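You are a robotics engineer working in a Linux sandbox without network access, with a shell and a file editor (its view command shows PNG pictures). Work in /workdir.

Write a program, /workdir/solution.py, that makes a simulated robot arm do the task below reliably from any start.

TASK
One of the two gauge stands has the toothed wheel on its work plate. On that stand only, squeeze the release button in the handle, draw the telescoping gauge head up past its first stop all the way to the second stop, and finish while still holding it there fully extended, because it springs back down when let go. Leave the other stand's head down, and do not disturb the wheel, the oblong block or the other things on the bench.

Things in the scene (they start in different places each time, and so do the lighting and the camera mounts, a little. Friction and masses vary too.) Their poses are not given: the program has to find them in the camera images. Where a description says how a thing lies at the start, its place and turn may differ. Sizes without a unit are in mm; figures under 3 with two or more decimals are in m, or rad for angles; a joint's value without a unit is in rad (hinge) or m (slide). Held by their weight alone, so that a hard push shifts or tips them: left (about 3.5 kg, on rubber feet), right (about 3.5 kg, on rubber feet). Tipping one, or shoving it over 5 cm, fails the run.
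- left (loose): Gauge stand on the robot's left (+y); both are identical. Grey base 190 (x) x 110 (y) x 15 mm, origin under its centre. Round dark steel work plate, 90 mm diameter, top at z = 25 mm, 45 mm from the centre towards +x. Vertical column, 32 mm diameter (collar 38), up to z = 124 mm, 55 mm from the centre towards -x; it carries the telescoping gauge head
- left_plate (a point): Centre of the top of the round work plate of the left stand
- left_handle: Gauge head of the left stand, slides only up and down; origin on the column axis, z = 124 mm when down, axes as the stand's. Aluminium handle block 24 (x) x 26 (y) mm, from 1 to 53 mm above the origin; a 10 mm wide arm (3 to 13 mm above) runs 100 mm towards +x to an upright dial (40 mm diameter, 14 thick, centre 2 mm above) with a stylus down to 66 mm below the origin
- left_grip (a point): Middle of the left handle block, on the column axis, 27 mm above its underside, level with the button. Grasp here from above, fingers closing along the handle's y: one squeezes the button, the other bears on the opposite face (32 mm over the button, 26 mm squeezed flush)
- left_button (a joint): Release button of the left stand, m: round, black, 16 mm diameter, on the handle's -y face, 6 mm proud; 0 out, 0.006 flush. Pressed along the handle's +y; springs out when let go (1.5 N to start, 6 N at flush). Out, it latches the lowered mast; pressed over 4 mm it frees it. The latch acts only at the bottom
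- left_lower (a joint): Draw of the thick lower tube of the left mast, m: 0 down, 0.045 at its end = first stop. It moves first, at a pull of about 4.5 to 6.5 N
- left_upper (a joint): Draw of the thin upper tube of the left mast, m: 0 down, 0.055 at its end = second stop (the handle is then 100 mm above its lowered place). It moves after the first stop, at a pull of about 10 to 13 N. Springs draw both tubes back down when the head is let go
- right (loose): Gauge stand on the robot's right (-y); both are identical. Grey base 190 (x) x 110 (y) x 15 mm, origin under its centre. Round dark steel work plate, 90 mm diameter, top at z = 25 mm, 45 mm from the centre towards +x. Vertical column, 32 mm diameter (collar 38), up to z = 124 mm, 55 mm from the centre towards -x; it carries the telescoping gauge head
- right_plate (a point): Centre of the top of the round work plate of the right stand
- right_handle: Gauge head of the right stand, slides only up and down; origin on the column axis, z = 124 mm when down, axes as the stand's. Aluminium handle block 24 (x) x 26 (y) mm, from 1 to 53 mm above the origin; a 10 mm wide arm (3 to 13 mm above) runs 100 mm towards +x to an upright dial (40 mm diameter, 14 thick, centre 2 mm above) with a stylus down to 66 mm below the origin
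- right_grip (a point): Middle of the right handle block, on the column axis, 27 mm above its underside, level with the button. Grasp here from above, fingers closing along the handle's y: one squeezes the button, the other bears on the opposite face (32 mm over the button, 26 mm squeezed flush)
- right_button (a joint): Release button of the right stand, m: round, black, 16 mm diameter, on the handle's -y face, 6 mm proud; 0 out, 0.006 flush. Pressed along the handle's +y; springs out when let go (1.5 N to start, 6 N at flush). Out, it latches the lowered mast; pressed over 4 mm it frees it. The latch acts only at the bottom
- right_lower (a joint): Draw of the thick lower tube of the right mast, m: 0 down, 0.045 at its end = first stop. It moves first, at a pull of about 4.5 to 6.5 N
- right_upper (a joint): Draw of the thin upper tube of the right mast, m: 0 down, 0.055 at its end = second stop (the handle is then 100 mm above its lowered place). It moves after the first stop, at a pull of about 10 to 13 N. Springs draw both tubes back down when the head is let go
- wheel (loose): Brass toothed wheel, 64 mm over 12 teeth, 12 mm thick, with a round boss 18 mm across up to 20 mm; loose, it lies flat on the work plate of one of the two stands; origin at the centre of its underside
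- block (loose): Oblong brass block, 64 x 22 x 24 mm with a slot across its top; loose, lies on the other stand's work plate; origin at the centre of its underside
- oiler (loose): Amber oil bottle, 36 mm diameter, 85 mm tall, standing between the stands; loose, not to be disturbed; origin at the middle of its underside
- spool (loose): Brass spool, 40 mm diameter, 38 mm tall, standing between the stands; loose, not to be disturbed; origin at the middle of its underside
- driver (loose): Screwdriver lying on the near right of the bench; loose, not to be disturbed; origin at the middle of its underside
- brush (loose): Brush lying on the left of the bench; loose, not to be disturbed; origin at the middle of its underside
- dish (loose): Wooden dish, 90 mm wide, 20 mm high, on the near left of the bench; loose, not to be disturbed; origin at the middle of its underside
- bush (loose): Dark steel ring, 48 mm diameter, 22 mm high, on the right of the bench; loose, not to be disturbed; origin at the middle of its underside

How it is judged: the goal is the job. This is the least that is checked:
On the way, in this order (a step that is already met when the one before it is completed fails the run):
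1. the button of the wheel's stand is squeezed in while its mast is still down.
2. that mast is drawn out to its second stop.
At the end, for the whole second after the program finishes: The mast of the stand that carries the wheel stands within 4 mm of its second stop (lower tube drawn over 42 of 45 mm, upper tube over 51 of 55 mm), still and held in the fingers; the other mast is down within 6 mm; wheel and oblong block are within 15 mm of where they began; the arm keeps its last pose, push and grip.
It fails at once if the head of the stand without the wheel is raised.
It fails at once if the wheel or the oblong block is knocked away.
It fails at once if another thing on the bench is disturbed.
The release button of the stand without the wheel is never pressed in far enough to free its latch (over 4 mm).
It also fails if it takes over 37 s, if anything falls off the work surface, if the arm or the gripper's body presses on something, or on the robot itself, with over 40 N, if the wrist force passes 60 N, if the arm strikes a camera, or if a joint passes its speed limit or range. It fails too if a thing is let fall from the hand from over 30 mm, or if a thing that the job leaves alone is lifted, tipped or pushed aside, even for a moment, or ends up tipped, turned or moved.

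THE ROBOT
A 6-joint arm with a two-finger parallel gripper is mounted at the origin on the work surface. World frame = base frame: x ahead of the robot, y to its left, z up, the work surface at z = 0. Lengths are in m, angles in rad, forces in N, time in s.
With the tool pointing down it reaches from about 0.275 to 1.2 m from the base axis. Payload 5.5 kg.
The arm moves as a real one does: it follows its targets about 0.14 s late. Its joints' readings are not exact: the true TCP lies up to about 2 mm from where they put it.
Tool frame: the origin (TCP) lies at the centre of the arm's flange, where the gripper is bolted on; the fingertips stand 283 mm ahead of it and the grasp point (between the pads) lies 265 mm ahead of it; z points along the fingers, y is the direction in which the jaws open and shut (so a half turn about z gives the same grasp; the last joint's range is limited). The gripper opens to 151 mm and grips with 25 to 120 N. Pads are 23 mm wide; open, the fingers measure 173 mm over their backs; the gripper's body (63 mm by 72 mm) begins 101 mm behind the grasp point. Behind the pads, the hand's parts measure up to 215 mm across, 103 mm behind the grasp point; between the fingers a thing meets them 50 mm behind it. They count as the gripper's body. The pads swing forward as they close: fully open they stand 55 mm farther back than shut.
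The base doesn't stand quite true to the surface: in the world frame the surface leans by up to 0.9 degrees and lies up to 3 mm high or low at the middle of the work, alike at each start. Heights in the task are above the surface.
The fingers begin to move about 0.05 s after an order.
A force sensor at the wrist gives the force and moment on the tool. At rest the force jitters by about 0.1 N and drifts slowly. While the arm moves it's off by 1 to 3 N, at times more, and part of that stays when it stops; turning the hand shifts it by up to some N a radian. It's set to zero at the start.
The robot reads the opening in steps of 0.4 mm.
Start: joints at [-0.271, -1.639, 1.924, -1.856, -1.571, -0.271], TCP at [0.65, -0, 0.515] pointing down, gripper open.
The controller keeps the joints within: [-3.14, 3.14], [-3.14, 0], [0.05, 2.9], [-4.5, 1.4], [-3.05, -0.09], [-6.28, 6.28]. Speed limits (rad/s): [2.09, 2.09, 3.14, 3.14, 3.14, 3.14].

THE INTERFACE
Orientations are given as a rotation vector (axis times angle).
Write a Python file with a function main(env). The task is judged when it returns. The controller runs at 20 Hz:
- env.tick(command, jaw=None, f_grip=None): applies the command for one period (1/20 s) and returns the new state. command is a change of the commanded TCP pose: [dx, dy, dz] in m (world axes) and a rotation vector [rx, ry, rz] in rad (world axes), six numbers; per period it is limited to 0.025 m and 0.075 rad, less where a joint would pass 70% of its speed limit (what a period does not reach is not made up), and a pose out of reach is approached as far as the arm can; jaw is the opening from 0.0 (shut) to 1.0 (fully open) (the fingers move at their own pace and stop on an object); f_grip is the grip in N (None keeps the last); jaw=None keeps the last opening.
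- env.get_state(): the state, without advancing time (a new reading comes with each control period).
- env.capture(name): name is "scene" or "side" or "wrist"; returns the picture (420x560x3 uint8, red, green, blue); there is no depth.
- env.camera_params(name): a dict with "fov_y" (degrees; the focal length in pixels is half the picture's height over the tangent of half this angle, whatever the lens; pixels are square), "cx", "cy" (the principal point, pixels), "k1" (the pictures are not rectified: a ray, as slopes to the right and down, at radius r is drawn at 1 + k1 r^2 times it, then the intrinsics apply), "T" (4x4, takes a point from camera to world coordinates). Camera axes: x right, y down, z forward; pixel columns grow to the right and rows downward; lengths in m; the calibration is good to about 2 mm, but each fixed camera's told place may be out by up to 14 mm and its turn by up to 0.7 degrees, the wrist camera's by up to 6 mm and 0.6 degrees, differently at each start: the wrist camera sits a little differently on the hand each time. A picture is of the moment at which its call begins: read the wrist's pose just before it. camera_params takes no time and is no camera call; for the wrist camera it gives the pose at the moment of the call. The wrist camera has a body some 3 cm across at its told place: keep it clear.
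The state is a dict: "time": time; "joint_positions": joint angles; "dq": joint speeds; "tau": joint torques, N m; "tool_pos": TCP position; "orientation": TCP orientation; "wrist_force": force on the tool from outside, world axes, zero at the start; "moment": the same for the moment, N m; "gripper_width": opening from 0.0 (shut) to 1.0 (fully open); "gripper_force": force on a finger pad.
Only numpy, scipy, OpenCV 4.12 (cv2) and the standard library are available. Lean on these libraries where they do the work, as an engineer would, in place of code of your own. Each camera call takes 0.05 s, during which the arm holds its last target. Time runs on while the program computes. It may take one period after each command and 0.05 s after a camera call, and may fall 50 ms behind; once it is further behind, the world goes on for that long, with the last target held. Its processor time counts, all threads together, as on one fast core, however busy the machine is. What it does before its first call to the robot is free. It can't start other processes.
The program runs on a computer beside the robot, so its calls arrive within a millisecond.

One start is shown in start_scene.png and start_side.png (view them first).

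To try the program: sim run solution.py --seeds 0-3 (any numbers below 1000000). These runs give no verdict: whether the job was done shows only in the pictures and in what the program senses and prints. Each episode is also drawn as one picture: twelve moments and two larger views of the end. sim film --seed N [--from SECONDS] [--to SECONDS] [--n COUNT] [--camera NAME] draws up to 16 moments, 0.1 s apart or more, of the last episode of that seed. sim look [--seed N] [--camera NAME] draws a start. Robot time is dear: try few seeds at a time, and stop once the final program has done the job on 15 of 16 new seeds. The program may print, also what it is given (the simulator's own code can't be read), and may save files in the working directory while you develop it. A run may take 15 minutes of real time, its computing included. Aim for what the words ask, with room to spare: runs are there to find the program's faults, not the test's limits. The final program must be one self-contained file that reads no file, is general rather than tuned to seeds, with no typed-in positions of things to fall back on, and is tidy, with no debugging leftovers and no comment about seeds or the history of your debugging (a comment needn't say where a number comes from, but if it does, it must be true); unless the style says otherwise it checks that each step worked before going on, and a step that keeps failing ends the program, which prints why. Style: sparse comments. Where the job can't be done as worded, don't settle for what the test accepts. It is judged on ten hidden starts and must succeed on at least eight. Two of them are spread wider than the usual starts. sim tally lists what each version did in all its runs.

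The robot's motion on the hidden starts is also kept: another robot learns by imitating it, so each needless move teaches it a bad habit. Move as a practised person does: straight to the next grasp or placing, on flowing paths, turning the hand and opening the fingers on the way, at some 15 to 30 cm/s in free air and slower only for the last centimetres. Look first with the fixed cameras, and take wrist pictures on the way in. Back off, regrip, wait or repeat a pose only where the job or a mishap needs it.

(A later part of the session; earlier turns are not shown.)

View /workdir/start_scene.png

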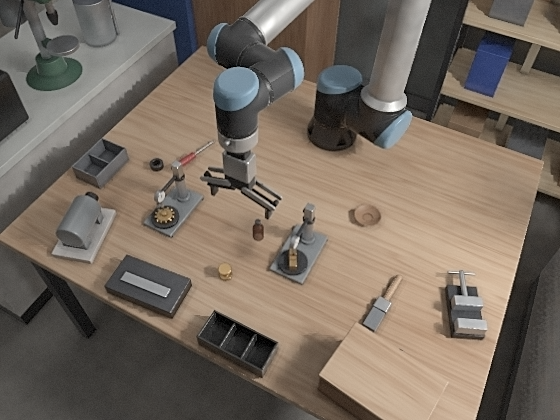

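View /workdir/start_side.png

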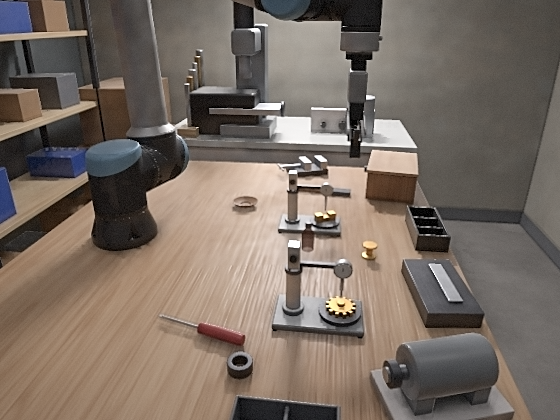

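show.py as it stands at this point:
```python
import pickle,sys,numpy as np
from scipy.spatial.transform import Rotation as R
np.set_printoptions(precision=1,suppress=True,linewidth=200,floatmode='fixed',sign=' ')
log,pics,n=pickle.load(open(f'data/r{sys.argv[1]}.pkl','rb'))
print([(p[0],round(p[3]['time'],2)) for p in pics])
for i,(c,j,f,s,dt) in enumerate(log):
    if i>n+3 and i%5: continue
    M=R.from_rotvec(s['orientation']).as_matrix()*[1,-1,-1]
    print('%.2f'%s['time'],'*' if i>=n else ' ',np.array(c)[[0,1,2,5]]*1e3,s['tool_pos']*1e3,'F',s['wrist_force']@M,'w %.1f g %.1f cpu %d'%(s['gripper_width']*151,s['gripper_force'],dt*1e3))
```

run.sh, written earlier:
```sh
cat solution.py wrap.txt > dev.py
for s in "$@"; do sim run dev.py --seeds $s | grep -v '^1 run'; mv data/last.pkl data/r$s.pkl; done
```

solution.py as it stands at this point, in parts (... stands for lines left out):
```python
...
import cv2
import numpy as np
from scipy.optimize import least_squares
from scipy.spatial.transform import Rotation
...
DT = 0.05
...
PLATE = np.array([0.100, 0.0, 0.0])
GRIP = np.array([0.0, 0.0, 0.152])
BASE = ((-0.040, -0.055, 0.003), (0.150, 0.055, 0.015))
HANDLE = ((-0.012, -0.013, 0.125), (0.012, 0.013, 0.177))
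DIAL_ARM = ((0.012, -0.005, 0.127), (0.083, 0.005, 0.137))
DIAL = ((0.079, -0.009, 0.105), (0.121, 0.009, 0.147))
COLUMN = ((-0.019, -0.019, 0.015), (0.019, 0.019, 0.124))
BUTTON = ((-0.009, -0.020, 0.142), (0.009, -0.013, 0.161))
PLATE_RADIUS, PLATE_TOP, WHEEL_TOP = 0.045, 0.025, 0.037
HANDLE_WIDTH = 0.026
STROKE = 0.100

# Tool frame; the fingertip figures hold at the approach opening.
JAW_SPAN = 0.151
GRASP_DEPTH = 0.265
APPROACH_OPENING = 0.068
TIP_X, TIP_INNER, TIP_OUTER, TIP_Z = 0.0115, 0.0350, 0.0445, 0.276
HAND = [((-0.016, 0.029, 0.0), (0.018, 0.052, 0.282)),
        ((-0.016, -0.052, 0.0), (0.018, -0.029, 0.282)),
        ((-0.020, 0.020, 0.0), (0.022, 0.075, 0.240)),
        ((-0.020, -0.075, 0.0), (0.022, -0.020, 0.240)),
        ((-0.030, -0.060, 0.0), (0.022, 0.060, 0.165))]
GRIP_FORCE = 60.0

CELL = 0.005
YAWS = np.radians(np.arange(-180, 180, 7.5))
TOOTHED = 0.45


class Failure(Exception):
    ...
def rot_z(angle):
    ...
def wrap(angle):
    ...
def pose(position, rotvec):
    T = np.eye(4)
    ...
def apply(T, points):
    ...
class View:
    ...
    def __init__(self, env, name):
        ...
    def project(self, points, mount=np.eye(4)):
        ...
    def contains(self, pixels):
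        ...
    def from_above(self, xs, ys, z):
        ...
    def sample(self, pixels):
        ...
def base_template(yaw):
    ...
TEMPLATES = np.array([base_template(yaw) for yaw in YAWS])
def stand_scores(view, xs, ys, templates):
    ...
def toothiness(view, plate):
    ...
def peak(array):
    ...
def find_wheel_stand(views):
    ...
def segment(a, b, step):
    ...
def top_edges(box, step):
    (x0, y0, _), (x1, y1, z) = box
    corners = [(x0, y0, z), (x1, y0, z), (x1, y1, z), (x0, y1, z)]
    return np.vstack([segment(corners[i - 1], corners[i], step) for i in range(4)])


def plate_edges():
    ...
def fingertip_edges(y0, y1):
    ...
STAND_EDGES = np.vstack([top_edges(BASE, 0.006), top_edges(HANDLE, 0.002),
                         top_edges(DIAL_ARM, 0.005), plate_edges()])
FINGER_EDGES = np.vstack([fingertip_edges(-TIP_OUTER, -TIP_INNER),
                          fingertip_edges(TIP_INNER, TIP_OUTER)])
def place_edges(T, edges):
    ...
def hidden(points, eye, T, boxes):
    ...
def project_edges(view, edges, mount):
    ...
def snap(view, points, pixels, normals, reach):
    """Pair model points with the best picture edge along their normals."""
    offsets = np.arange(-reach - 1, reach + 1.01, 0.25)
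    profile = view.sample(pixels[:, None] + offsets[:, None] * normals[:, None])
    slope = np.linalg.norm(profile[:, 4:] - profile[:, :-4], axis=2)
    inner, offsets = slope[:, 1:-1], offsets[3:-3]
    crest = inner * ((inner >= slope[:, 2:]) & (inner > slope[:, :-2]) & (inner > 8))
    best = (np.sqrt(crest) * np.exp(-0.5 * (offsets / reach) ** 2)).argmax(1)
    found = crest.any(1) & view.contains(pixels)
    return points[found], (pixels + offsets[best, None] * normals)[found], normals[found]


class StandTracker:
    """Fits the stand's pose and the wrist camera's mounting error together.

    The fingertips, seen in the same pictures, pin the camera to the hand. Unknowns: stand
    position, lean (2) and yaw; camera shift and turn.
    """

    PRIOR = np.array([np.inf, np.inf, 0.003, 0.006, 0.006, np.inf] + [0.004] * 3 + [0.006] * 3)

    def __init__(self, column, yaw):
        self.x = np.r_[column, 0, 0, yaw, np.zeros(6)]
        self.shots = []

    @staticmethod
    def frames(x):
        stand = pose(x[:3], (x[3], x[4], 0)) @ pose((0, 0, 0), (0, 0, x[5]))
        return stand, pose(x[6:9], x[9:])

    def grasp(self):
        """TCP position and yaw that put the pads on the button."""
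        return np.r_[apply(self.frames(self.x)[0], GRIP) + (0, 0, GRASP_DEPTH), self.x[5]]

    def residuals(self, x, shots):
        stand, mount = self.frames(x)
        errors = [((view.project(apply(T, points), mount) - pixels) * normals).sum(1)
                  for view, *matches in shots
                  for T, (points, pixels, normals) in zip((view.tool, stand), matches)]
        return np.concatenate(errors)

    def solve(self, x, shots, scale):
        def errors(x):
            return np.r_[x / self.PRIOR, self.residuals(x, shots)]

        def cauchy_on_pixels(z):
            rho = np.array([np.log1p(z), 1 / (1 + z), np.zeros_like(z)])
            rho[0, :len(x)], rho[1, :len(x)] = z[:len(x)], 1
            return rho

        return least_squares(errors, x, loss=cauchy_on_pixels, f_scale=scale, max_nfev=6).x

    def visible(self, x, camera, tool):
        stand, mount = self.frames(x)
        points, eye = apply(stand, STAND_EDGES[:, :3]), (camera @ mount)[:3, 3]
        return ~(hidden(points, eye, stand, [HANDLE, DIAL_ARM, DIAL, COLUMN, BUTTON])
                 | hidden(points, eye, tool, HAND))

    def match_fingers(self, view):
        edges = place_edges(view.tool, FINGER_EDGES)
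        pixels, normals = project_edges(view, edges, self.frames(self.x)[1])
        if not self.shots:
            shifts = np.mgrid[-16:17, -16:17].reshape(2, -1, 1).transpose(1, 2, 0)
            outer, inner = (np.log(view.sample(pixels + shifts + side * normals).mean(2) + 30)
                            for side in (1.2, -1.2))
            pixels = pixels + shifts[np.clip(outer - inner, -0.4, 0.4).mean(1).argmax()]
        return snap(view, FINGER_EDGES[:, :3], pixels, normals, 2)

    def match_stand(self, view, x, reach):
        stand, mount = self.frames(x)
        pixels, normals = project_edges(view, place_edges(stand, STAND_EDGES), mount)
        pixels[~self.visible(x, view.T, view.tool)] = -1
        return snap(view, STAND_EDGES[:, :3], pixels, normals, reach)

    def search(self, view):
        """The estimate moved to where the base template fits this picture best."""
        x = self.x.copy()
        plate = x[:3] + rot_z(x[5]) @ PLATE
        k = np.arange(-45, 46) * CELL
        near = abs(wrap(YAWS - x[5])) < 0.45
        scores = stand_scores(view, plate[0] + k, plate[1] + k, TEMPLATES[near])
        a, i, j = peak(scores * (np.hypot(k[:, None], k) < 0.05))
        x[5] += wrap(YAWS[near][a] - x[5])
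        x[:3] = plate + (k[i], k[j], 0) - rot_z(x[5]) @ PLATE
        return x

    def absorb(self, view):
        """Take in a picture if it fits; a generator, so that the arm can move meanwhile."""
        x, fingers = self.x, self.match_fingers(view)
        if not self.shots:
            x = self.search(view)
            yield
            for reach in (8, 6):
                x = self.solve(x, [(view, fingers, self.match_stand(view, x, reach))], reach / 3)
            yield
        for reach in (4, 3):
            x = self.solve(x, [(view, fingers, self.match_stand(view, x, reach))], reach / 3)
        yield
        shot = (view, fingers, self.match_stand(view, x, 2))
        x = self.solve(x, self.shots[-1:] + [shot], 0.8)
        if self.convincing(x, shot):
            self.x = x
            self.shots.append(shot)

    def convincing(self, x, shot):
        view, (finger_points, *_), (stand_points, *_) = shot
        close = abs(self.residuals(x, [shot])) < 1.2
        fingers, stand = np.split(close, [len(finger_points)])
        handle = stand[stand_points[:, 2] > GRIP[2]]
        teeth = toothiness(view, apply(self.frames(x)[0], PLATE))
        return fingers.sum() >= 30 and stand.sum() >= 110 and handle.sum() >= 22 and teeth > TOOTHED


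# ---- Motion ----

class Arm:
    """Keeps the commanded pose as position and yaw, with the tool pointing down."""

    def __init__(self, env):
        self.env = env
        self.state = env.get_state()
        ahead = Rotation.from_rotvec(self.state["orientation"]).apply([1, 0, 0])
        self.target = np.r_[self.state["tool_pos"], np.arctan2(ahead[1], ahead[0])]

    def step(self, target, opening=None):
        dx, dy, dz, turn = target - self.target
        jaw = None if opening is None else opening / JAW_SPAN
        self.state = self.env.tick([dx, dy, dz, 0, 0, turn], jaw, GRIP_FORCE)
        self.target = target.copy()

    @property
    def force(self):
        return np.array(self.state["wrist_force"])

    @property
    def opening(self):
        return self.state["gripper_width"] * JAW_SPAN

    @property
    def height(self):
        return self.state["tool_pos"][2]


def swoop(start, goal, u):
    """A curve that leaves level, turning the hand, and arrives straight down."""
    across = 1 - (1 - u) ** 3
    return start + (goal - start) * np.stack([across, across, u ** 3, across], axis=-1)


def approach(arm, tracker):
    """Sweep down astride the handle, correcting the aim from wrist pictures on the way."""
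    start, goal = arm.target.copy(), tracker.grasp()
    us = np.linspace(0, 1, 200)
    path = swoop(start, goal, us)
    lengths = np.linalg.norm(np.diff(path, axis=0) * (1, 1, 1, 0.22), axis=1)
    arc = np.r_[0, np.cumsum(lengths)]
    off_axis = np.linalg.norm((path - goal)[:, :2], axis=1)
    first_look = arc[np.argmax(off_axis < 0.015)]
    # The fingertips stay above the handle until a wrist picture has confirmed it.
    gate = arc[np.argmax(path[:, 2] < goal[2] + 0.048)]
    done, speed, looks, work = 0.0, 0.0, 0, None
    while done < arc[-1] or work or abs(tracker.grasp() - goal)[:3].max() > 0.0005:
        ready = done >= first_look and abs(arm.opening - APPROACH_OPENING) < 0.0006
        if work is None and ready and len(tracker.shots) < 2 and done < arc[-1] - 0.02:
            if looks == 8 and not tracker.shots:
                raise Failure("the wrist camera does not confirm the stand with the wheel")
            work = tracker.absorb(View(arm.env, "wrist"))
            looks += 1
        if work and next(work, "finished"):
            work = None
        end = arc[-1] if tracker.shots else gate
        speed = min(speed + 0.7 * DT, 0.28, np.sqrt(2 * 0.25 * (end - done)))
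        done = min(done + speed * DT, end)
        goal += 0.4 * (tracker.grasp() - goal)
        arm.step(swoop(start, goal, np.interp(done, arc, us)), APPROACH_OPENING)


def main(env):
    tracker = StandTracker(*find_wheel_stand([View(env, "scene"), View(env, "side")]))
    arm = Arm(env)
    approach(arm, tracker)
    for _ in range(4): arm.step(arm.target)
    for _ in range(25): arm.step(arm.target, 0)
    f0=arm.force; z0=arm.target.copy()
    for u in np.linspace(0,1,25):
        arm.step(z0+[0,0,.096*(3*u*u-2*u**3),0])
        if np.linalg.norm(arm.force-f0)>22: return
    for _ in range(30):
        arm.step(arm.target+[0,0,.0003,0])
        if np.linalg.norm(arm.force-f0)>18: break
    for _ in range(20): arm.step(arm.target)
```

```bash
cd /workdir; python3 - <<'E'
s=open('solution.py').read()
def rep(a,b):
    global s
    assert a in s,a
    s=s.replace(a,b)
rep("0.003, 0.006, 0.006, np.inf","0.002, 0.004, 0.004, np.inf")
rep('''    (x0, y0, _), (x1, y1, z) = box
''','''    (x0, y0, _), (x1, y1, z) = box + BEVEL * np.array([(1, 1, 0), (-1, -1, 0)])
''')
rep("HANDLE_WIDTH = 0.026\n","BEVEL = 0.0004\nHANDLE_WIDTH = 0.026\n")
rep('''        self.shots = []

''','''        self.shots = []
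        self.finger_scores = 0

''')
a=s.index("    def match_fingers");b=s.index("    def match_stand")
s=s[:a]+'''    def match_fingers(self, view):
        """Find the dark fingertips, pooling the evidence of all pictures so far."""
        pixels, normals = project_edges(view, place_edges(view.tool, FINGER_EDGES), np.eye(4))
        shifts = np.mgrid[-18:19, -18:19].reshape(2, -1, 1).transpose(1, 2, 0)
        outer, inner = (np.log(view.sample(pixels + shifts + side * normals).mean(2) + 30)
                        for side in (1.2, -1.2))
        self.finger_scores += np.clip(outer - inner, -0.6, 0.6).mean(1)
        pixels += shifts[self.finger_scores.argmax()]
        return snap(view, FINGER_EDGES[:, :3], pixels, normals, 2.5)

'''+s[b:]
s=s[:s.index("def swoop")]+'''def swoop(start, goal, u):
    """A curve that leaves level, turning the hand, and arrives straight down."""
    across = 1 - (1 - u) ** 3
    return start + (goal - start) * np.stack([across, across, u ** 3, across], axis=-1)


def pace(speed, top_speed, left):
    """Next speed along a path, braking to stop after the distance left."""
    return min(speed + 0.7 * DT, top_speed, np.sqrt(2 * 0.25 * max(left, 0)), max(left, 0) / DT)


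def approach(arm, tracker):
    """Sweep down astride the handle, correcting the aim from wrist pictures on the way."""
    start = arm.target
    aim, goal = tracker.grasp(), tracker.grasp()
    us = np.linspace(0, 1, 200)
    path = swoop(start, goal, us)
    arc = np.r_[0, np.linalg.norm(np.diff(path, axis=0) * (1, 1, 1, 0.22), axis=1).cumsum()]
    first_look = arc[np.argmax(np.linalg.norm((path - goal)[:, :2], axis=1) < 0.015)]
    # The fingertips stay above the handle until a wrist picture has confirmed it.
    gate = arc[np.argmax(path[:, 2] < goal[2] + 0.052)]
    done, speed, looks, work = 0.0, 0.0, 0, None
    while done < arc[-1] - 1e-6 or work or abs(tracker.grasp() - goal)[:3].max() > 0.0002:
        looking = len(tracker.shots) < 2 and done < arc[-1] - 0.02
        ready = done >= min(first_look, gate - 0.001) and abs(arm.opening - APPROACH_OPENING) < 0.001
        if looking and ready and not work:
            if looks >= 6 and not tracker.shots:
                raise Failure("the wrist camera does not confirm the stand with the wheel")
            work = tracker.absorb(View(arm.env, "wrist"))
            looks += 1
        if work and next(work, "finished"):
            work = None
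        end = arc[-1] if tracker.shots else gate
        speed = pace(speed, 0.28, end - done)
        done += speed * DT
        aim += 0.5 * (tracker.grasp() - aim)
        goal += 0.5 * (aim - goal)
        astride = done > arc[-1] - 0.01 and not work
        arm.step(swoop(start, goal, np.interp(done, arc, us)),
                 NEAR_OPENING if astride else APPROACH_OPENING)
        if arm.force[2] > 15:
            raise Failure("the hand met something on the way down")


def squeeze(arm):
    """Close on the handle, pressing the button flush; returns the unloaded force reading."""
    unloaded = []
    for opening in np.linspace(NEAR_OPENING, HANDLE_WIDTH, 11)[1:]:
        # The pads swing forward as they close, so the hand rises to match.
        rise = 0.0002 if opening < 0.038 else 0.0
        arm.step(arm.target + (0, 0, rise, 0), opening)
        if arm.opening > 0.041:
            unloaded.append(arm.force)
    for _ in range(12):
        arm.step(arm.target, 0.0)
        if arm.holding and unloaded:
            return np.mean(unloaded[-2:], axis=0)
    raise Failure(f"the button is not squeezed flush (opening {arm.opening * 1000:.1f} mm)")


def yielding_step(arm, tare, rise):
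    """Move vertically while giving way sideways to the mast; returns the pull."""
    arm.step(arm.target + np.r_[GIVE * (arm.force - tare)[:2], rise, 0])
    return (tare - arm.force)[2]


def draw(arm, tare):
    """Pull the head up until the second stop is felt, then bear lightly against it."""
    bottom, speed, pulls = arm.height, 0.0, []
    while True:
        left = bottom + STROKE - 0.0005 - arm.target[2]
        speed = max(min(pace(speed, 0.16, left), 9 * left), CREEP)
        pull = yielding_step(arm, tare, speed * DT)
        drawn = arm.height - bottom
        if drawn < STROKE - 0.002:
            pulls.append(pull)
        elif pull > np.median(pulls[-3:]) + STOP_PULL:
            break
        if pull > MAX_PULL:
            raise Failure(f"the mast sticks after {drawn * 1000:.0f} mm")
        if not arm.holding or drawn > STROKE + 0.005:
            raise Failure("the handle slipped in the fingers")
    spring = np.median(pulls[-3:])
    pull = yielding_step(arm, tare, -CREEP * ARM_LAG)
    for _ in range(5):
        pull = yielding_step(arm, tare, GIVE * (spring + STOP_PULL - pull))
    drawn = arm.height - bottom
    if not arm.holding or pull < spring - 2 or drawn < STROKE - 0.002:
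        raise Failure("the head is not held at the second stop")
    print(f"Holding the head at its second stop: drawn {drawn * 1000:.1f} mm, pull {pull:.1f} N.")


def move_to_height(arm, height):
    speed = 0.0
    while abs(left := height - arm.target[2]) > 1e-6:
        speed = pace(speed, 0.16, abs(left))
        arm.step(arm.target + (0, 0, np.sign(left) * speed * DT, 0))


def back_off(arm, grasp_height):
    """Let the head down if it is held, let go and rise clear of the handle."""
    if arm.opening < NEAR_OPENING - 0.01:
        move_to_height(arm, grasp_height + 0.0015)
        for _ in range(3):
            arm.step(arm.target)
    for _ in range(3):
        arm.step(arm.target, APPROACH_OPENING)
    move_to_height(arm, grasp_height + 0.09)


def main(env):
    arm = Arm(env)
    for attempt in range(1, ATTEMPTS + 1):
        tracker = None
        try:
            tracker = StandTracker(*find_wheel_stand([View(env, "scene"), View(env, "side")]))
            approach(arm, tracker)
            draw(arm, squeeze(arm))
            return
        except Failure as reason:
            print(f"Attempt {attempt} failed: {reason}.")
            if tracker:
                back_off(arm, tracker.grasp()[2])
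    print("Giving up: the head is not drawn.")
'''
rep('''    @property
    def height''','''    @property
    def holding(self):
        return (abs(self.opening - HANDLE_WIDTH + 0.001) < 0.0025
                and self.state["gripper_force"] > 0.6 * GRIP_FORCE)

    @property
    def height''')
rep("GRIP_FORCE = 60.0\n","""
NEAR_OPENING = 0.050
GRIP_FORCE = 60.0
STOP_PULL = 2.5  # N above the springs' pull
MAX_PULL = 21.0
GIVE = 1.5e-5  # m per N each period
CREEP = 0.003
ARM_LAG = 0.14
ATTEMPTS = 3
""")
open('solution.py','w').write(s)
E
python3 off.py p0 p2 p12 r0; bash run.sh 0 1; python3 show.py 0 | tail -n +34;  python3 show.py 1
```

```text
p0 coarse [521.  -85.  417.  523.6]
   f 48 s 173 h 26 teeth 0.79 True [538.  -91.9 414.7 586.6] [6.2 1. ] [-4.4 -7.5 -0.2  1.  10.6  5. ] [16 20 17 19]
   f 57 s 180 h 38 teeth 0.79 True [536.3 -91.7 416.5 583.1] [ 9.2 -0. ] [-4.1 -6.  -4.1 -2.2  8.4  4.9] [26 23]
   f 54 s 176 h 36 teeth 0.75 True [535.9 -92.3 414.5 584.3] [ 8.4 -1.1] [-4.1 -6.5 -3.4 -5.4  9.6  4.5] [26 23]
p2 coarse [ 392.8 -208.   417.  -916.3]
   f 51 s 129 h 19 teeth 0.73 False [ 392.8 -208.   417.  -916.3] [0. 0.] [0. 0. 0. 0. 0. 0.] [16 18 18 18]
   f 55 s 189 h 46 teeth 0.77 True [ 382.3 -217.   416.  -979.1] [-2.5 -1.9] [-1.1 -6.1 -3.9 -3.9 -1.6 -0.2] [16 19 17 20]
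   f 53 s 183 h 41 teeth 0.76 True [ 382.  -216.5  414.9 -976.7] [-2.6 -3.6] [-0.8 -6.6 -4.1 -6.1 -2.7 -0.6] [26 23]
p12 coarse [488.9 282.2 417.    0. ]
   f 50 s 120 h 0 teeth 0.60 False [488.9 282.2 417.    0. ] [0. 0.] [0. 0. 0. 0. 0. 0.] [16 18 18 19]
   f 51 s 198 h 45 teeth 0.78 True [490.8 274.8 416.6  34.7] [ 2.6 -0.2] [-1.  -0.9  0.   0.5  4.   3. ] [17 20 19 21]
   f 50 s 191 h 42 teeth 0.75 True [490.6 275.  416.5  35.4] [ 3.3 -0.4] [-1.  -0.9  0.2 -0.1  3.5  2.2] [29 24]
r0 coarse [521.  -85.  417.  523.6]
   f 58 s 179 h 32 teeth 0.80 True [535.8 -92.8 415.8 582.7] [7.  0.1] [-4.  -5.8 -2.4 -2.9 10.3  7. ] [18 20 18 20]
   f 59 s 178 h 29 teeth 0.79 True [535.4 -92.8 414.4 580.9] [ 8.2 -1.6] [-3.9 -6.  -2.1 -3.7  9.7  7.2] [28 26]
seed 0: ran (7.61 s, 0.21 s of it while the program computed)
  peaks (forces smoothed over 0.04 s; joint_speed as a share of its limit): {'wrist_N': 15.63, 'joint_speed': 0.31}
  printed:
    Holding the head at its second stop: drawn 101.0 mm, pull 13.1 N.
seed 0 drawn, picture: /workdir/pics/film_27_0.png
seed 1: ran (8.29 s, 0.19 s of it while the program computed)
  peaks (forces smoothed over 0.04 s; joint_speed as a share of its limit): {'wrist_N': 15.68, 'joint_speed': 0.18}
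  printed:
    Holding the head at its second stop: drawn 100.8 mm, pull 12.9 N.
seed 1 drawn, picture: /workdir/pics/film_28_1.png
2.06   [ 0.0 -0.0 -2.9  0.2] [535.1 -92.6 428.3] F [-1.8  1.1 -0.5] w 53.5 g 0.0 cpu 0
2.11   [ 0.0 -0.0 -2.1  0.1] [535.2 -92.7 424.2] F [-2.2  1.5 -0.4] w 49.9 g 0.0 cpu 0
2.16   [ 0.0 -0.0 -1.4  0.0] [535.3 -92.8 420.9] F [-2.6  1.8 -1.0] w 49.9 g 0.0 cpu 0
2.21   [ 0.0 -0.0 -0.1  0.0] [535.3 -92.8 418.3] F [-3.1  1.9 -0.5] w 49.9 g 0.0 cpu 0
2.26   [ 0.0  0.0  0.0  0.0] [535.3 -92.8 416.5] F [-1.9  1.4 -0.2] w 49.9 g 0.0 cpu 0
2.31   [ 0.0  0.0  0.0  0.0] [535.4 -92.8 415.5] F [-2.2  1.9  0.1] w 47.5 g 0.0 cpu 0
2.36   [ 0.0  0.0  0.0  0.0] [535.4 -92.9 415.0] F [-2.2  1.6 -0.4] w 45.1 g 0.0 cpu 0
2.41   [ 0.0  0.0  0.0  0.0] [535.4 -92.9 414.7] F [-2.1  1.2 -0.4] w 42.7 g 0.0 cpu 0
2.46   [ 0.0  0.0  0.0  0.0] [535.4 -92.9 414.5] F [-2.1  1.3 -0.2] w 40.4 g 0.0 cpu 0
2.51   [ 0.0  0.0  0.2  0.0] [535.4 -92.9 414.4] F [-2.7  0.7  0.2] w 38.0 g 0.4 cpu 0
2.56   [ 0.0  0.0  0.2  0.0] [535.5 -93.0 414.6] F [-2.7 -0.8  0.8] w 35.6 g 1.0 cpu 0
2.61   [ 0.0  0.0  0.2  0.0] [535.5 -93.0 414.8] F [-2.9 -1.6  0.8] w 33.2 g 1.3 cpu 0
2.66   [ 0.0  0.0  0.2  0.0] [535.6 -93.1 415.0] F [-3.0 -2.2  1.2] w 30.8 g 1.7 cpu 0
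2.71   [ 0.0  0.0  0.2  0.0] [535.6 -93.1 415.3] F [-3.4 -2.8  1.0] w 28.4 g 2.1 cpu 0
2.76   [ 0.0  0.0  0.0  0.0] [535.5 -93.0 415.4] F [-3.8  3.9  5.6] w 26.4 g 6.5 cpu 0
2.81   [ 0.0  0.0  0.0  0.0] [535.5 -92.9 415.6] F [-5.6  5.6  9.9] w 24.4 g 59.1 cpu 0
2.86   [-0.1  0.0  1.7  0.0] [535.5 -92.9 415.7] F [-4.5  3.8  6.6] w 24.4 g 59.1 cpu 0
2.91   [-0.0  0.0  3.5  0.0] [535.4 -92.9 416.1] F [-1.2 -0.6 -5.0] w 24.4 g 60.1 cpu 0
2.96   [ 0.0 -0.0  5.2  0.0] [535.3 -92.9 417.4] F [ 0.6 -2.4 -6.0] w 24.4 g 60.1 cpu 0
3.01   [ 0.1 -0.0  7.0  0.0] [535.4 -92.9 420.1] F [-0.5 -3.2 -6.4] w 24.4 g 60.2 cpu 0
3.06   [ 0.1 -0.0  8.0  0.0] [535.4 -92.9 424.4] F [ 1.4 -2.8 -5.9] w 24.4 g 60.2 cpu 0
3.11   [ 0.1 -0.0  8.0  0.0] [535.5 -92.9 430.1] F [ 2.5 -1.6 -6.9] w 24.4 g 60.2 cpu 0
3.16   [ 0.1 -0.0  8.0  0.0] [535.5 -93.0 436.7] F [-0.1 -1.2 -7.5] w 24.4 g 60.2 cpu 0
3.21   [ 0.0 -0.0  8.0  0.0] [535.6 -93.0 443.9] F [-0.7 -1.2 -6.7] w 24.4 g 60.2 cpu 0
3.26   [ 0.0 -0.0  7.9  0.0] [535.7 -93.0 451.5] F [ 1.0 -0.6 -6.5] w 24.4 g 60.2 cpu 0
3.31   [ 0.1 -0.0  7.3  0.0] [535.8 -93.0 459.2] F [ 0.3 -1.5 -7.1] w 24.4 g 60.3 cpu 0
3.36   [ 0.1 -0.0  6.6  0.0] [535.8 -93.0 466.7] F [  0.4  -2.0 -11.9] w 24.4 g 60.9 cpu 0
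3.41   [ 0.1 -0.0  6.0  0.0] [535.8 -93.0 473.9] F [  0.0  -0.7 -10.6] w 24.4 g 60.9 cpu 0
3.46   [ 0.0 -0.0  5.3  0.0] [535.9 -93.0 480.7] F [  1.4  -0.5 -10.9] w 24.4 g 60.8 cpu 0
3.51   [ 0.1  0.0  4.6  0.0] [535.9 -93.0 487.0] F [  2.1  -0.5 -12.3] w 24.4 g 60.8 cpu 0
3.56   [ 0.1  0.0  4.0  0.0] [535.9 -93.0 492.6] F [  1.0  -1.9 -12.0] w 24.4 g 60.8 cpu 0
3.61   [ 0.1 -0.0  3.3  0.0] [536.0 -93.0 497.6] F [  1.2   0.1 -13.2] w 24.4 g 60.8 cpu 0
3.66   [ 0.1  0.0  2.4  0.0] [536.0 -92.9 502.0] F [  0.1  -0.3 -12.2] w 24.4 g 60.8 cpu 0
3.71   [ 0.0 -0.0  1.3  0.0] [536.1 -92.9 505.6] F [  0.1  -0.8 -11.5] w 24.4 g 60.8 cpu 0
3.76   [ 0.0 -0.0  0.7  0.0] [536.1 -92.9 508.5] F [  0.6  -0.4 -11.2] w 24.4 g 60.8 cpu 0
3.81   [ 0.1 -0.0  0.4  0.0] [536.1 -93.0 510.5] F [  0.4  -0.5 -12.0] w 24.4 g 60.8 cpu 0
3.86   [ 0.0 -0.0  0.2  0.0] [536.1 -93.0 511.8] F [  0.3  -0.4 -11.7] w 24.4 g 60.8 cpu 0
3.91   [ 0.0 -0.0  0.1  0.0] [536.2 -93.0 512.7] F [  0.5  -0.4 -12.2] w 24.4 g 60.8 cpu 0
3.96   [ 0.0 -0.0  0.1  0.0] [536.2 -92.9 513.3] F [  0.0  -0.2 -12.0] w 24.4 g 60.8 cpu 0
4.01   [ 0.0 -0.0  0.1  0.0] [536.3 -92.9 513.7] F [  0.0   0.1 -12.1] w 24.4 g 60.8 cpu 0
4.06   [ 0.0  0.0  0.1  0.0] [536.3 -92.9 513.9] F [ -0.3  -0.3 -11.7] w 24.4 g 60.8 cpu 0
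4.11   [ 0.0 -0.0  0.1  0.0] [536.3 -93.0 514.1] F [ -0.2  -0.3 -11.9] w 24.4 g 60.8 cpu 0
4.16   [ 0.0 -0.0  0.1  0.0] [536.4 -93.0 514.3] F [ -0.9  -0.7 -12.1] w 24.4 g 60.8 cpu 0
4.21   [ 0.0 -0.0  0.1  0.0] [536.4 -93.0 514.4] F [ -0.7  -0.3 -12.0] w 24.4 g 60.8 cpu 0
4.26   [ 0.0 -0.0  0.1  0.0] [536.4 -93.0 514.6] F [ -0.8  -0.3 -12.0] w 24.4 g 60.8 cpu 0
4.31   [ 0.0 -0.0  0.1  0.0] [536.5 -93.0 514.8] F [ -0.9   0.0 -12.4] w 24.4 g 60.8 cpu 0
4.36   [ 0.0 -0.0  0.1  0.0] [536.5 -93.0 514.9] F [ -1.1   0.2 -12.3] w 24.4 g 60.8 cpu 0
4.41   [ 0.0 -0.0  0.1  0.0] [536.5 -93.0 515.0] F [ -1.1   0.5 -12.1] w 24.4 g 60.8 cpu 0
4.46   [ 0.0 -0.0  0.1  0.0] [536.5 -93.0 515.2] F [ -1.2   0.4 -12.3] w 24.4 g 60.8 cpu 0
4.51   [ 0.0 -0.0  0.1  0.0] [536.6 -93.0 515.3] F [ -1.5   0.3 -12.3] w 24.4 g 60.8 cpu 0
4.56   [ 0.0 -0.0  0.1  0.0] [536.6 -93.0 515.4] F [ -1.2   0.6 -12.4] w 24.4 g 60.8 cpu 0
4.61   [ 0.0 -0.0  0.1  0.0] [536.6 -93.0 515.6] F [ -1.7   0.7 -12.1] w 24.4 g 60.8 cpu 0
4.66   [ 0.0 -0.0  0.1  0.0] [536.6 -93.0 515.7] F [ -1.8   0.5 -12.1] w 24.4 g 60.8 cpu 0
4.71   [ 0.0 -0.0  0.1  0.0] [536.6 -93.0 515.9] F [ -2.0   0.6 -12.1] w 24.4 g 60.8 cpu 0
4.76   [ 0.0 -0.0  0.1  0.0] [536.6 -93.0 516.0] F [ -2.0   0.7 -12.2] w 24.4 g 60.8 cpu 0
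4.81   [ 0.0 -0.0  0.1  0.0] [536.6 -93.0 516.2] F [ -2.2   0.7 -12.3] w 24.4 g 60.8 cpu 0
4.86   [ 0.0 -0.0  0.1  0.0] [536.7 -93.1 516.3] F [ -2.0   0.7 -12.4] w 24.4 g 60.8 cpu 0
4.91   [ 0.0 -0.0  0.1  0.0] [536.7 -93.1 516.4] F [ -1.7   0.6 -12.3] w 24.4 g 60.8 cpu 0
4.96   [ 0.0 -0.0  0.1  0.0] [536.6 -93.1 516.6] F [ -1.6   0.7 -13.9] w 24.4 g 60.9 cpu 0
5.01   [ 0.0 -0.0  0.1  0.0] [536.7 -93.1 516.6] F [ -1.2  -0.1 -15.4] w 24.4 g 61.0 cpu 0
5.06   [ 0.0 -0.0 -0.4  0.0] [536.7 -93.1 516.7] F [ -1.1  -0.2 -16.4] w 24.4 g 61.1 cpu 0
5.11   [ 0.0 -0.0 -0.0  0.0] [536.7 -93.1 516.6] F [ -1.5   0.0 -15.1] w 24.4 g 61.2 cpu 0
5.16   [ 0.0 -0.0 -0.0  0.0] [536.7 -93.1 516.6] F [ -1.9   0.4 -14.6] w 24.4 g 61.2 cpu 0
5.21   [ 0.0 -0.0 -0.0  0.0] [536.7 -93.1 516.6] F [ -1.8   0.6 -13.9] w 24.4 g 61.4 cpu 0
5.26   [ 0.0 -0.0  0.0  0.0] [536.7 -93.1 516.6] F [ -2.0   0.8 -13.4] w 24.4 g 61.5 cpu 0
5.31   [ 0.0 -0.0  0.0  0.0] [536.8 -93.1 516.6] F [ -2.1   1.0 -13.5] w 24.4 g 61.5 cpu 0
5.36 * [ 0.0  0.0  0.0  0.0] [536.8 -93.1 516.5] F [ -2.1   1.2 -13.0] w 24.4 g 61.5 cpu 0
5.41 * [ 0.0  0.0  0.0  0.0] [536.8 -93.1 516.6] F [ -2.1   1.3 -13.3] w 24.4 g 61.5 cpu 0
5.46 * [ 0.0  0.0  0.0  0.0] [536.8 -93.1 516.6] F [ -2.4   1.0 -13.3] w 24.4 g 61.5 cpu 0
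5.51 * [ 0.0  0.0  0.0  0.0] [536.8 -93.2 516.6] F [ -2.2   1.2 -13.2] w 24.4 g 61.5 cpu 0
5.71 * [ 0.0  0.0  0.0  0.0] [536.8 -93.1 516.5] F [ -2.1   1.1 -13.2] w 24.4 g 61.5 cpu 0
5.96 * [ 0.0  0.0  0.0  0.0] [536.8 -93.1 516.6] F [ -2.2   1.4 -13.5] w 24.4 g 61.5 cpu 0
6.21 * [ 0.0  0.0  0.0  0.0] [536.8 -93.1 516.6] F [ -2.3   1.2 -13.4] w 24.4 g 61.5 cpu 0
[('scene', 0.0), ('side', 0.05), ('wrist', 2.04), ('wrist', 2.29)]
0.34   [-0.9  1.3 -0.0  3.6] [ 650.0    0.1  515.2] F [ 0.2 -0.4  0.3] w 151.0 g 0.0 cpu 222
0.39   [-1.7  2.6 -0.0  7.1] [ 649.7    0.5  515.2] F [ 0.1 -0.7  0.3] w 146.6 g 0.0 cpu 0
0.44   [-2.6  3.9 -0.0 10.7] [ 648.9    1.6  515.2] F [ 0.3 -1.0 -0.2] w 141.0 g 0.0 cpu 0
0.49   [-3.4  5.2 -0.0 14.2] [ 647.6    3.7  515.2] F [ 0.5 -0.4  0.8] w 134.6 g 0.0 cpu 0
0.54   [-4.3  6.5 -0.0 17.8] [ 645.4    7.0  515.2] F [ 0.9  0.4  0.9] w 127.1 g 0.0 cpu 0
0.59   [-5.2  7.8 -0.0 21.3] [ 642.5   11.5  515.2] F [ 0.9 -0.3 -0.1] w 119.1 g 0.0 cpu 0
0.64   [-6.0  9.1 -0.0 24.8] [ 638.8   17.2  515.2] F [ 0.5 -1.2 -1.1] w 109.9 g 0.0 cpu 0
0.69   [-6.9 10.5 -0.0 28.4] [ 634.2   24.3  515.2] F [ 1.0 -0.3 -1.6] w 100.3 g 0.0 cpu 0
0.74   [-6.9 10.5 -0.0 28.4] [ 628.8   32.6  515.2] F [ 0.7  0.5 -2.2] w 89.5 g 0.0 cpu 0
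0.79   [-6.9 10.5 -0.0 28.4] [ 622.8   41.8  515.2] F [ 0.5 -0.0 -0.3] w 80.7 g 0.0 cpu 0
0.84   [-6.9 10.5 -0.0 28.4] [ 616.4   51.6  515.2] F [-0.1  0.3  0.2] w 72.7 g 0.0 cpu 0
0.89   [-6.9 10.5 -0.1 28.4] [ 609.8   61.7  515.2] F [ 0.2 -0.4  0.1] w 68.3 g 0.0 cpu 0
0.94   [-6.9 10.5 -0.1 28.4] [ 603.0   72.0  515.2] F [-0.0  1.1 -0.3] w 67.9 g 0.0 cpu 0
0.99   [-6.9 10.5 -0.1 28.4] [ 596.2   82.3  515.2] F [ 0.7 -0.5  0.5] w 67.9 g 0.0 cpu 0
1.04   [-6.9 10.5 -0.1 28.4] [ 589.4   92.8  515.1] F [-0.2  0.1  2.5] w 67.9 g 0.0 cpu 0
1.09   [-6.9 10.5 -0.2 28.4] [ 582.5  103.2  515.0] F [-0.9  1.9  0.2] w 67.9 g 0.0 cpu 0
1.14   [-6.9 10.5 -0.2 28.4] [ 575.6  113.6  514.9] F [-0.9  1.1 -1.9] w 67.9 g 0.0 cpu 0
1.19   [-6.9 10.5 -0.3 28.4] [ 568.8  124.1  514.9] F [ 0.2  0.7 -1.0] w 67.9 g 0.0 cpu 0
1.24   [-6.9 10.5 -0.3 28.4] [ 561.9  134.6  514.6] F [ 0.3  0.5 -0.2] w 67.9 g 0.0 cpu 0
1.29   [-6.9 10.5 -0.4 28.4] [ 554.9  145.0  514.4] F [ 0.7  0.2  2.0] w 67.9 g 0.0 cpu 0
1.34   [-6.9 10.5 -0.5 28.4] [ 548.0  155.5  514.0] F [ 2.3  0.1  1.4] w 67.9 g 0.0 cpu 0
1.39   [-6.8 10.3 -0.6 28.0] [ 541.2  165.9  513.7] F [ 3.1  0.8 -0.5] w 67.9 g 0.0 cpu 0
1.44   [-6.5  9.8 -0.7 26.7] [ 534.3  176.3  513.2] F [ 4.8  0.4 -1.4] w 67.9 g 0.0 cpu 0
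1.49   [-6.2  9.4 -0.9 25.4] [ 527.6  186.5  512.7] F [ 1.5  1.5  0.7] w 67.9 g 0.0 cpu 0
1.54   [-5.8  8.9 -1.0 24.1] [ 521.0  196.4  512.0] F [ 1.4  1.4  0.7] w 67.9 g 0.0 cpu 0
1.59   [-5.5  8.4 -1.2 22.7] [ 514.7  206.0  511.1] F [ 1.6  3.8 -1.2] w 67.9 g 0.0 cpu 0
1.64   [-5.2  7.9 -1.4 21.4] [ 508.7  215.1  510.2] F [ 1.8  4.0 -0.9] w 67.9 g 0.0 cpu 0
1.69   [-4.8  7.4 -1.7 20.0] [ 502.9  223.7  509.1] F [ 0.9  0.9 -0.3] w 67.9 g 0.0 cpu 0
1.74   [-4.5  6.8 -2.0 18.5] [ 497.5  231.8  507.7] F [ 1.0  2.4 -0.9] w 67.9 g 0.0 cpu 0
1.79   [-4.1  6.3 -2.3 17.0] [ 492.4  239.5  506.1] F [ 1.3  3.1  1.1] w 67.9 g 0.0 cpu 0
1.84   [-3.7  5.7 -2.6 15.4] [ 487.7  246.6  504.3] F [ 2.4  1.4  3.1] w 67.9 g 0.0 cpu 0
1.89   [-3.3  5.0 -3.0 13.7] [ 483.3  253.2  502.2] F [ 1.6  1.3  1.9] w 67.9 g 0.0 cpu 0
1.94   [-2.9  4.3 -3.4 11.8] [ 479.3  259.1  499.8] F [ 4.8  1.0 -0.4] w 67.9 g 0.0 cpu 0
1.99   [-2.4  3.6 -3.7  9.8] [ 475.7  264.5  496.9] F [ 2.0  1.6  0.2] w 67.9 g 0.0 cpu 0
2.04   [-1.9  2.9 -3.8  7.8] [ 472.6  269.2  493.8] F [ 2.1  1.8  0.7] w 67.9 g 0.0 cpu 0
2.14   [-1.4  2.2 -3.7  5.9] [ 468.0  276.0  487.8] F [ 3.3  2.2 -0.4] w 67.9 g 0.0 cpu 15
2.19   [-1.1  1.6 -3.5  4.3] [ 466.6  278.2  485.3] F [ 3.7  1.1 -0.3] w 67.9 g 0.0 cpu 17
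2.24   [-0.7  1.1 -3.0  3.1] [ 465.3  280.3  482.4] F [ 3.9  0.3 -0.3] w 67.9 g 0.0 cpu 16
2.29   [ -4.4   5.5  -4.7 -11.7] [ 464.0  282.1  479.3] F [ 3.2 -0.8  1.3] w 67.9 g 0.0 cpu 14
2.39   [ -4.4   5.5  -6.5 -12.0] [ 460.3  287.0  473.0] F [ 2.7 -0.0  1.2] w 67.9 g 0.0 cpu 28
2.44   [-3.2  4.0 -7.3 -9.6] [ 458.2  290.0  469.6] F [ 1.2  0.1  1.4] w 67.9 g 0.0 cpu 16
2.49   [-2.1  2.5 -6.7 -6.9] [ 455.5  293.4  464.8] F [ 3.1  0.9  0.7] w 67.9 g 0.0 cpu 0
2.54   [-1.3  1.5 -6.1 -4.5] [ 452.9  296.7  459.2] F [ 2.4  1.8  0.6] w 67.9 g 0.0 cpu 0
2.59   [-0.7  0.9 -5.5 -2.8] [ 450.7  299.4  453.2] F [ 3.2  2.0  0.1] w 67.9 g 0.0 cpu 0
2.64   [-0.4  0.5 -4.9 -1.7] [ 449.0  301.4  447.2] F [ 2.9  1.0  0.6] w 67.9 g 0.0 cpu 0
2.69   [-0.2  0.3 -4.2 -1.0] [ 447.8  302.9  441.7] F [ 1.7  0.6  0.4] w 67.9 g 0.0 cpu 0
2.74   [-0.1  0.1 -3.5 -0.6] [ 447.0  303.9  436.6] F [ 1.3  0.9  1.4] w 67.9 g 0.0 cpu 0
2.79   [-0.1  0.1 -2.9 -0.3] [ 446.4  304.5  432.2] F [ 1.9  1.0  0.8] w 61.5 g 0.0 cpu 0
2.84   [-0.0  0.0 -2.2 -0.2] [ 446.0  304.9  428.1] F [ 2.3  0.3 -0.5] w 53.5 g 0.0 cpu 0
2.89   [-0.0  0.0 -1.4 -0.1] [ 445.8  305.1  424.9] F [ 2.0  1.2 -0.2] w 49.9 g 0.0 cpu 0
2.94   [-0.0  0.0 -0.2 -0.1] [ 445.6  305.3  422.3] F [ 1.3  0.8 -0.1] w 49.9 g 0.0 cpu 0
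2.99   [ 0.0  0.0  0.0  0.0] [ 445.6  305.4  420.5] F [ 1.5  0.9 -0.5] w 49.9 g 0.0 cpu 0
3.04   [ 0.0  0.0  0.0  0.0] [ 445.5  305.4  419.5] F [ 1.7  0.4 -0.5] w 47.5 g 0.0 cpu 0
3.09   [ 0.0  0.0  0.0  0.0] [ 445.5  305.5  418.9] F [ 2.1  0.9 -0.3] w 45.1 g 0.0 cpu 0
3.14   [ 0.0  0.0  0.0  0.0] [ 445.5  305.5  418.6] F [ 2.1  0.7  0.1] w 42.7 g 0.0 cpu 0
3.19   [ 0.0  0.0  0.0  0.0] [ 445.5  305.5  418.5] F [ 1.6 -1.3  1.3] w 40.4 g 0.8 cpu 0
3.24   [ 0.0  0.0  0.2  0.0] [ 445.6  305.5  418.5] F [ 1.5 -1.6  2.1] w 38.0 g 1.2 cpu 0
3.29   [ 0.0  0.0  0.2  0.0] [ 445.6  305.5  418.6] F [ 1.7 -2.4  2.3] w 35.6 g 1.6 cpu 0
3.34   [ 0.0  0.0  0.2  0.0] [ 445.7  305.4  418.7] F [ 1.2 -3.0  2.3] w 33.6 g 1.9 cpu 0
3.39   [ 0.0  0.0  0.2  0.0] [ 445.7  305.4  418.9] F [ 1.0 -4.0  2.6] w 31.2 g 2.3 cpu 0
3.44   [ 0.0  0.0  0.2  0.0] [ 445.7  305.4  419.1] F [ 0.6 -4.7  3.4] w 28.8 g 2.7 cpu 0
3.49   [ 0.0  0.0  0.0  0.0] [ 445.9  305.3  419.5] F [  0.3 -10.8   1.5] w 26.4 g 5.6 cpu 0
3.54   [ 0.0  0.0  0.0  0.0] [ 446.0  305.2  419.7] F [-1.7 -9.5  5.2] w 24.4 g 59.6 cpu 0
3.59   [ 0.1 -0.2  1.7  0.0] [ 445.9  305.2  419.8] F [  0.6 -10.2   2.0] w 24.4 g 59.5 cpu 0
3.64   [ 0.1 -0.1  3.5  0.0] [ 445.9  305.1  420.2] F [ 4.9 -9.5 -6.6] w 24.4 g 60.2 cpu 0
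3.69   [ 0.1 -0.1  5.2  0.0] [ 445.9  305.1  421.5] F [ 5.6 -9.4 -7.2] w 24.4 g 60.2 cpu 0
3.74   [ 0.1 -0.1  7.0  0.0] [ 445.9  305.0  424.3] F [ 7.4 -9.6 -7.0] w 24.4 g 60.2 cpu 0
3.79   [ 0.2 -0.1  8.0  0.0] [ 446.1  305.0  428.6] F [ 7.5 -9.1 -7.1] w 24.4 g 60.2 cpu 0
3.84   [ 0.2 -0.1  8.0  0.0] [ 446.2  304.9  434.2] F [ 6.3 -7.5 -7.6] w 24.4 g 60.3 cpu 0
3.89   [ 0.1 -0.1  8.0  0.0] [ 446.4  304.9  440.8] F [ 4.8 -7.3 -7.2] w 24.4 g 60.3 cpu 0
3.94   [ 0.1 -0.1  8.0  0.0] [ 446.5  304.8  448.0] F [ 3.8 -6.1 -9.8] w 24.4 g 60.3 cpu 0
3.99   [ 0.1 -0.1  7.9  0.0] [ 446.6  304.8  455.6] F [ 4.0 -4.5 -7.4] w 24.4 g 60.3 cpu 0
4.04   [ 0.1 -0.0  7.3  0.0] [ 446.7  304.7  463.3] F [ 5.5 -4.1 -7.1] w 24.4 g 60.3 cpu 0
4.09   [ 0.1 -0.0  6.6  0.0] [ 446.8  304.7  470.8] F [  6.8  -4.9 -12.0] w 24.4 g 60.9 cpu 0
4.14   [ 0.1 -0.0  6.0  0.0] [ 446.8  304.7  478.0] F [  7.6  -4.4 -10.6] w 24.4 g 60.9 cpu 0
4.19   [ 0.1 -0.0  5.3  0.0] [ 446.9  304.7  484.8] F [  5.7  -4.0 -11.6] w 24.4 g 60.8 cpu 0
4.24   [ 0.1 -0.0  4.7  0.0] [ 447.0  304.6  491.1] F [  6.4  -3.9 -12.1] w 24.4 g 60.8 cpu 0
4.29   [ 0.1 -0.0  4.0  0.0] [ 447.0  304.6  496.7] F [  6.9  -3.5 -11.2] w 24.4 g 60.8 cpu 0
4.34   [ 0.1 -0.0  3.3  0.0] [ 447.1  304.6  501.8] F [  6.4  -3.5 -11.0] w 24.4 g 60.8 cpu 0
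4.39   [ 0.1 -0.0  2.4  0.0] [ 447.2  304.6  506.1] F [  6.0  -2.5 -10.4] w 24.4 g 60.8 cpu 0
4.44   [ 0.1  0.0  1.3  0.0] [ 447.2  304.6  509.8] F [  5.5  -2.6 -11.1] w 24.4 g 60.9 cpu 0
4.49   [ 0.1 -0.0  0.7  0.0] [ 447.3  304.6  512.6] F [  6.1  -1.6 -11.2] w 24.4 g 60.9 cpu 0
4.54   [ 0.1  0.0  0.4  0.0] [ 447.3  304.6  514.6] F [  5.9  -2.2 -11.3] w 24.4 g 60.9 cpu 0
4.59   [ 0.1  0.0  0.2  0.0] [ 447.4  304.6  516.0] F [  5.4  -2.1 -11.7] w 24.4 g 60.9 cpu 0
4.64   [ 0.1  0.0  0.1  0.0] [ 447.4  304.6  516.9] F [  5.7  -2.0 -11.8] w 24.4 g 60.9 cpu 0
4.69   [ 0.1  0.0  0.1  0.0] [ 447.5  304.6  517.4] F [  5.2  -1.9 -12.4] w 24.4 g 60.9 cpu 0
4.74   [ 0.1 -0.0  0.1  0.0] [ 447.5  304.6  517.8] F [  5.4  -1.6 -12.2] w 24.4 g 60.9 cpu 0
4.79   [ 0.1  0.0  0.1  0.0] [ 447.6  304.6  518.1] F [  5.0  -1.1 -12.0] w 24.4 g 60.9 cpu 0
4.84   [ 0.1  0.0  0.1  0.0] [ 447.6  304.6  518.3] F [  5.2  -1.2 -12.3] w 24.4 g 60.9 cpu 0
4.89   [ 0.1  0.0  0.1  0.0] [ 447.7  304.6  518.4] F [  5.0  -0.9 -12.2] w 24.4 g 60.9 cpu 0
4.94   [ 0.0  0.0  0.1  0.0] [ 447.7  304.6  518.6] F [  4.8  -1.0 -12.1] w 24.4 g 60.9 cpu 0
4.99   [ 0.0  0.0  0.1  0.0] [ 447.8  304.6  518.7] F [  4.1  -0.8 -12.1] w 24.4 g 60.9 cpu 0
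5.04   [ 0.0  0.0  0.1  0.0] [ 447.8  304.6  518.9] F [  4.0  -0.5 -12.0] w 24.4 g 60.9 cpu 0
5.09   [ 0.0  0.0  0.1  0.0] [ 447.9  304.6  519.0] F [  3.8  -0.5 -12.1] w 24.4 g 60.9 cpu 0
5.14   [ 0.0  0.0  0.1  0.0] [ 447.9  304.6  519.1] F [  3.7  -0.7 -12.0] w 24.4 g 60.9 cpu 0
5.19   [ 0.0 -0.0  0.1  0.0] [ 447.9  304.6  519.3] F [  3.5  -0.4 -11.9] w 24.4 g 60.9 cpu 0
5.24   [ 0.0  0.0  0.1  0.0] [ 448.0  304.6  519.4] F [  3.5   0.0 -12.3] w 24.4 g 60.9 cpu 0
5.29   [ 0.0  0.0  0.1  0.0] [ 448.0  304.6  519.6] F [  3.1  -0.1 -12.2] w 24.4 g 60.9 cpu 0
5.34   [ 0.0  0.0  0.1  0.0] [ 448.0  304.6  519.7] F [  3.1  -0.1 -12.2] w 24.4 g 60.9 cpu 0
5.39   [ 0.0  0.0  0.1  0.0] [ 448.0  304.6  519.8] F [  3.0   0.1 -12.4] w 24.4 g 60.9 cpu 0
5.44   [ 0.0  0.0  0.1  0.0] [ 448.0  304.7  520.0] F [  3.1  -0.1 -12.0] w 24.4 g 61.0 cpu 0
5.49   [ 0.0  0.0  0.1  0.0] [ 448.0  304.6  520.1] F [  3.1  -0.1 -12.3] w 24.4 g 61.0 cpu 0
5.54   [ 0.0  0.0  0.1  0.0] [ 448.1  304.7  520.3] F [  3.2  -0.0 -11.9] w 24.4 g 61.0 cpu 0
5.59   [ 0.0  0.0  0.1  0.0] [ 448.1  304.6  520.4] F [  3.0   0.2 -12.2] w 24.4 g 61.0 cpu 0
5.64   [ 0.0  0.0  0.1  0.0] [ 448.1  304.7  520.5] F [  3.2   0.1 -13.8] w 24.4 g 60.9 cpu 0
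5.69   [ 0.0  0.0  0.1  0.0] [ 448.1  304.6  520.6] F [  3.5  -0.1 -15.1] w 24.4 g 61.0 cpu 0
5.74   [ 0.0  0.0 -0.4  0.0] [ 448.1  304.6  520.6] F [  4.0  -0.0 -16.0] w 24.4 g 61.1 cpu 0
5.79   [ 0.0  0.0 -0.0  0.0] [ 448.1  304.6  520.6] F [  3.5  -0.0 -15.0] w 24.4 g 61.1 cpu 0
5.84   [ 0.0  0.0 -0.0  0.0] [ 448.1  304.7  520.6] F [  3.2  -0.2 -13.9] w 24.4 g 61.1 cpu 0
5.89   [ 0.0  0.0  0.0  0.0] [ 448.2  304.7  520.5] F [  2.7   0.4 -13.5] w 24.4 g 61.3 cpu 0
5.94   [ 0.0  0.0  0.0  0.0] [ 448.2  304.7  520.5] F [  2.4   0.5 -13.0] w 24.4 g 61.3 cpu 0
5.99   [ 0.0  0.0  0.0  0.0] [ 448.2  304.7  520.5] F [  2.1   0.7 -13.0] w 24.4 g 61.4 cpu 0
6.04 * [ 0.0  0.0  0.0  0.0] [ 448.2  304.7  520.6] F [  2.2   0.4 -12.9] w 24.4 g 61.4 cpu 0
6.09 * [ 0.0  0.0  0.0  0.0] [ 448.2  304.7  520.5] F [  2.2   0.6 -13.1] w 24.4 g 61.4 cpu 0
6.14 * [ 0.0  0.0  0.0  0.0] [ 448.2  304.7  520.5] F [  2.1   0.6 -12.9] w 24.4 g 61.4 cpu 0
6.19 * [ 0.0  0.0  0.0  0.0] [ 448.2  304.7  520.5] F [  2.2   0.4 -13.1] w 24.4 g 61.4 cpu 0
6.44 * [ 0.0  0.0  0.0  0.0] [ 448.2  304.7  520.5] F [  2.2   0.5 -13.0] w 24.4 g 61.4 cpu 0
6.69 * [ 0.0  0.0  0.0  0.0] [ 448.2  304.7  520.5] F [  2.2   0.6 -12.7] w 24.4 g 61.4 cpu 0
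6.94 * [ 0.0  0.0  0.0  0.0] [ 448.2  304.7  520.5] F [  2.3   0.6 -13.0] w 24.4 g 61.4 cpu 0
```

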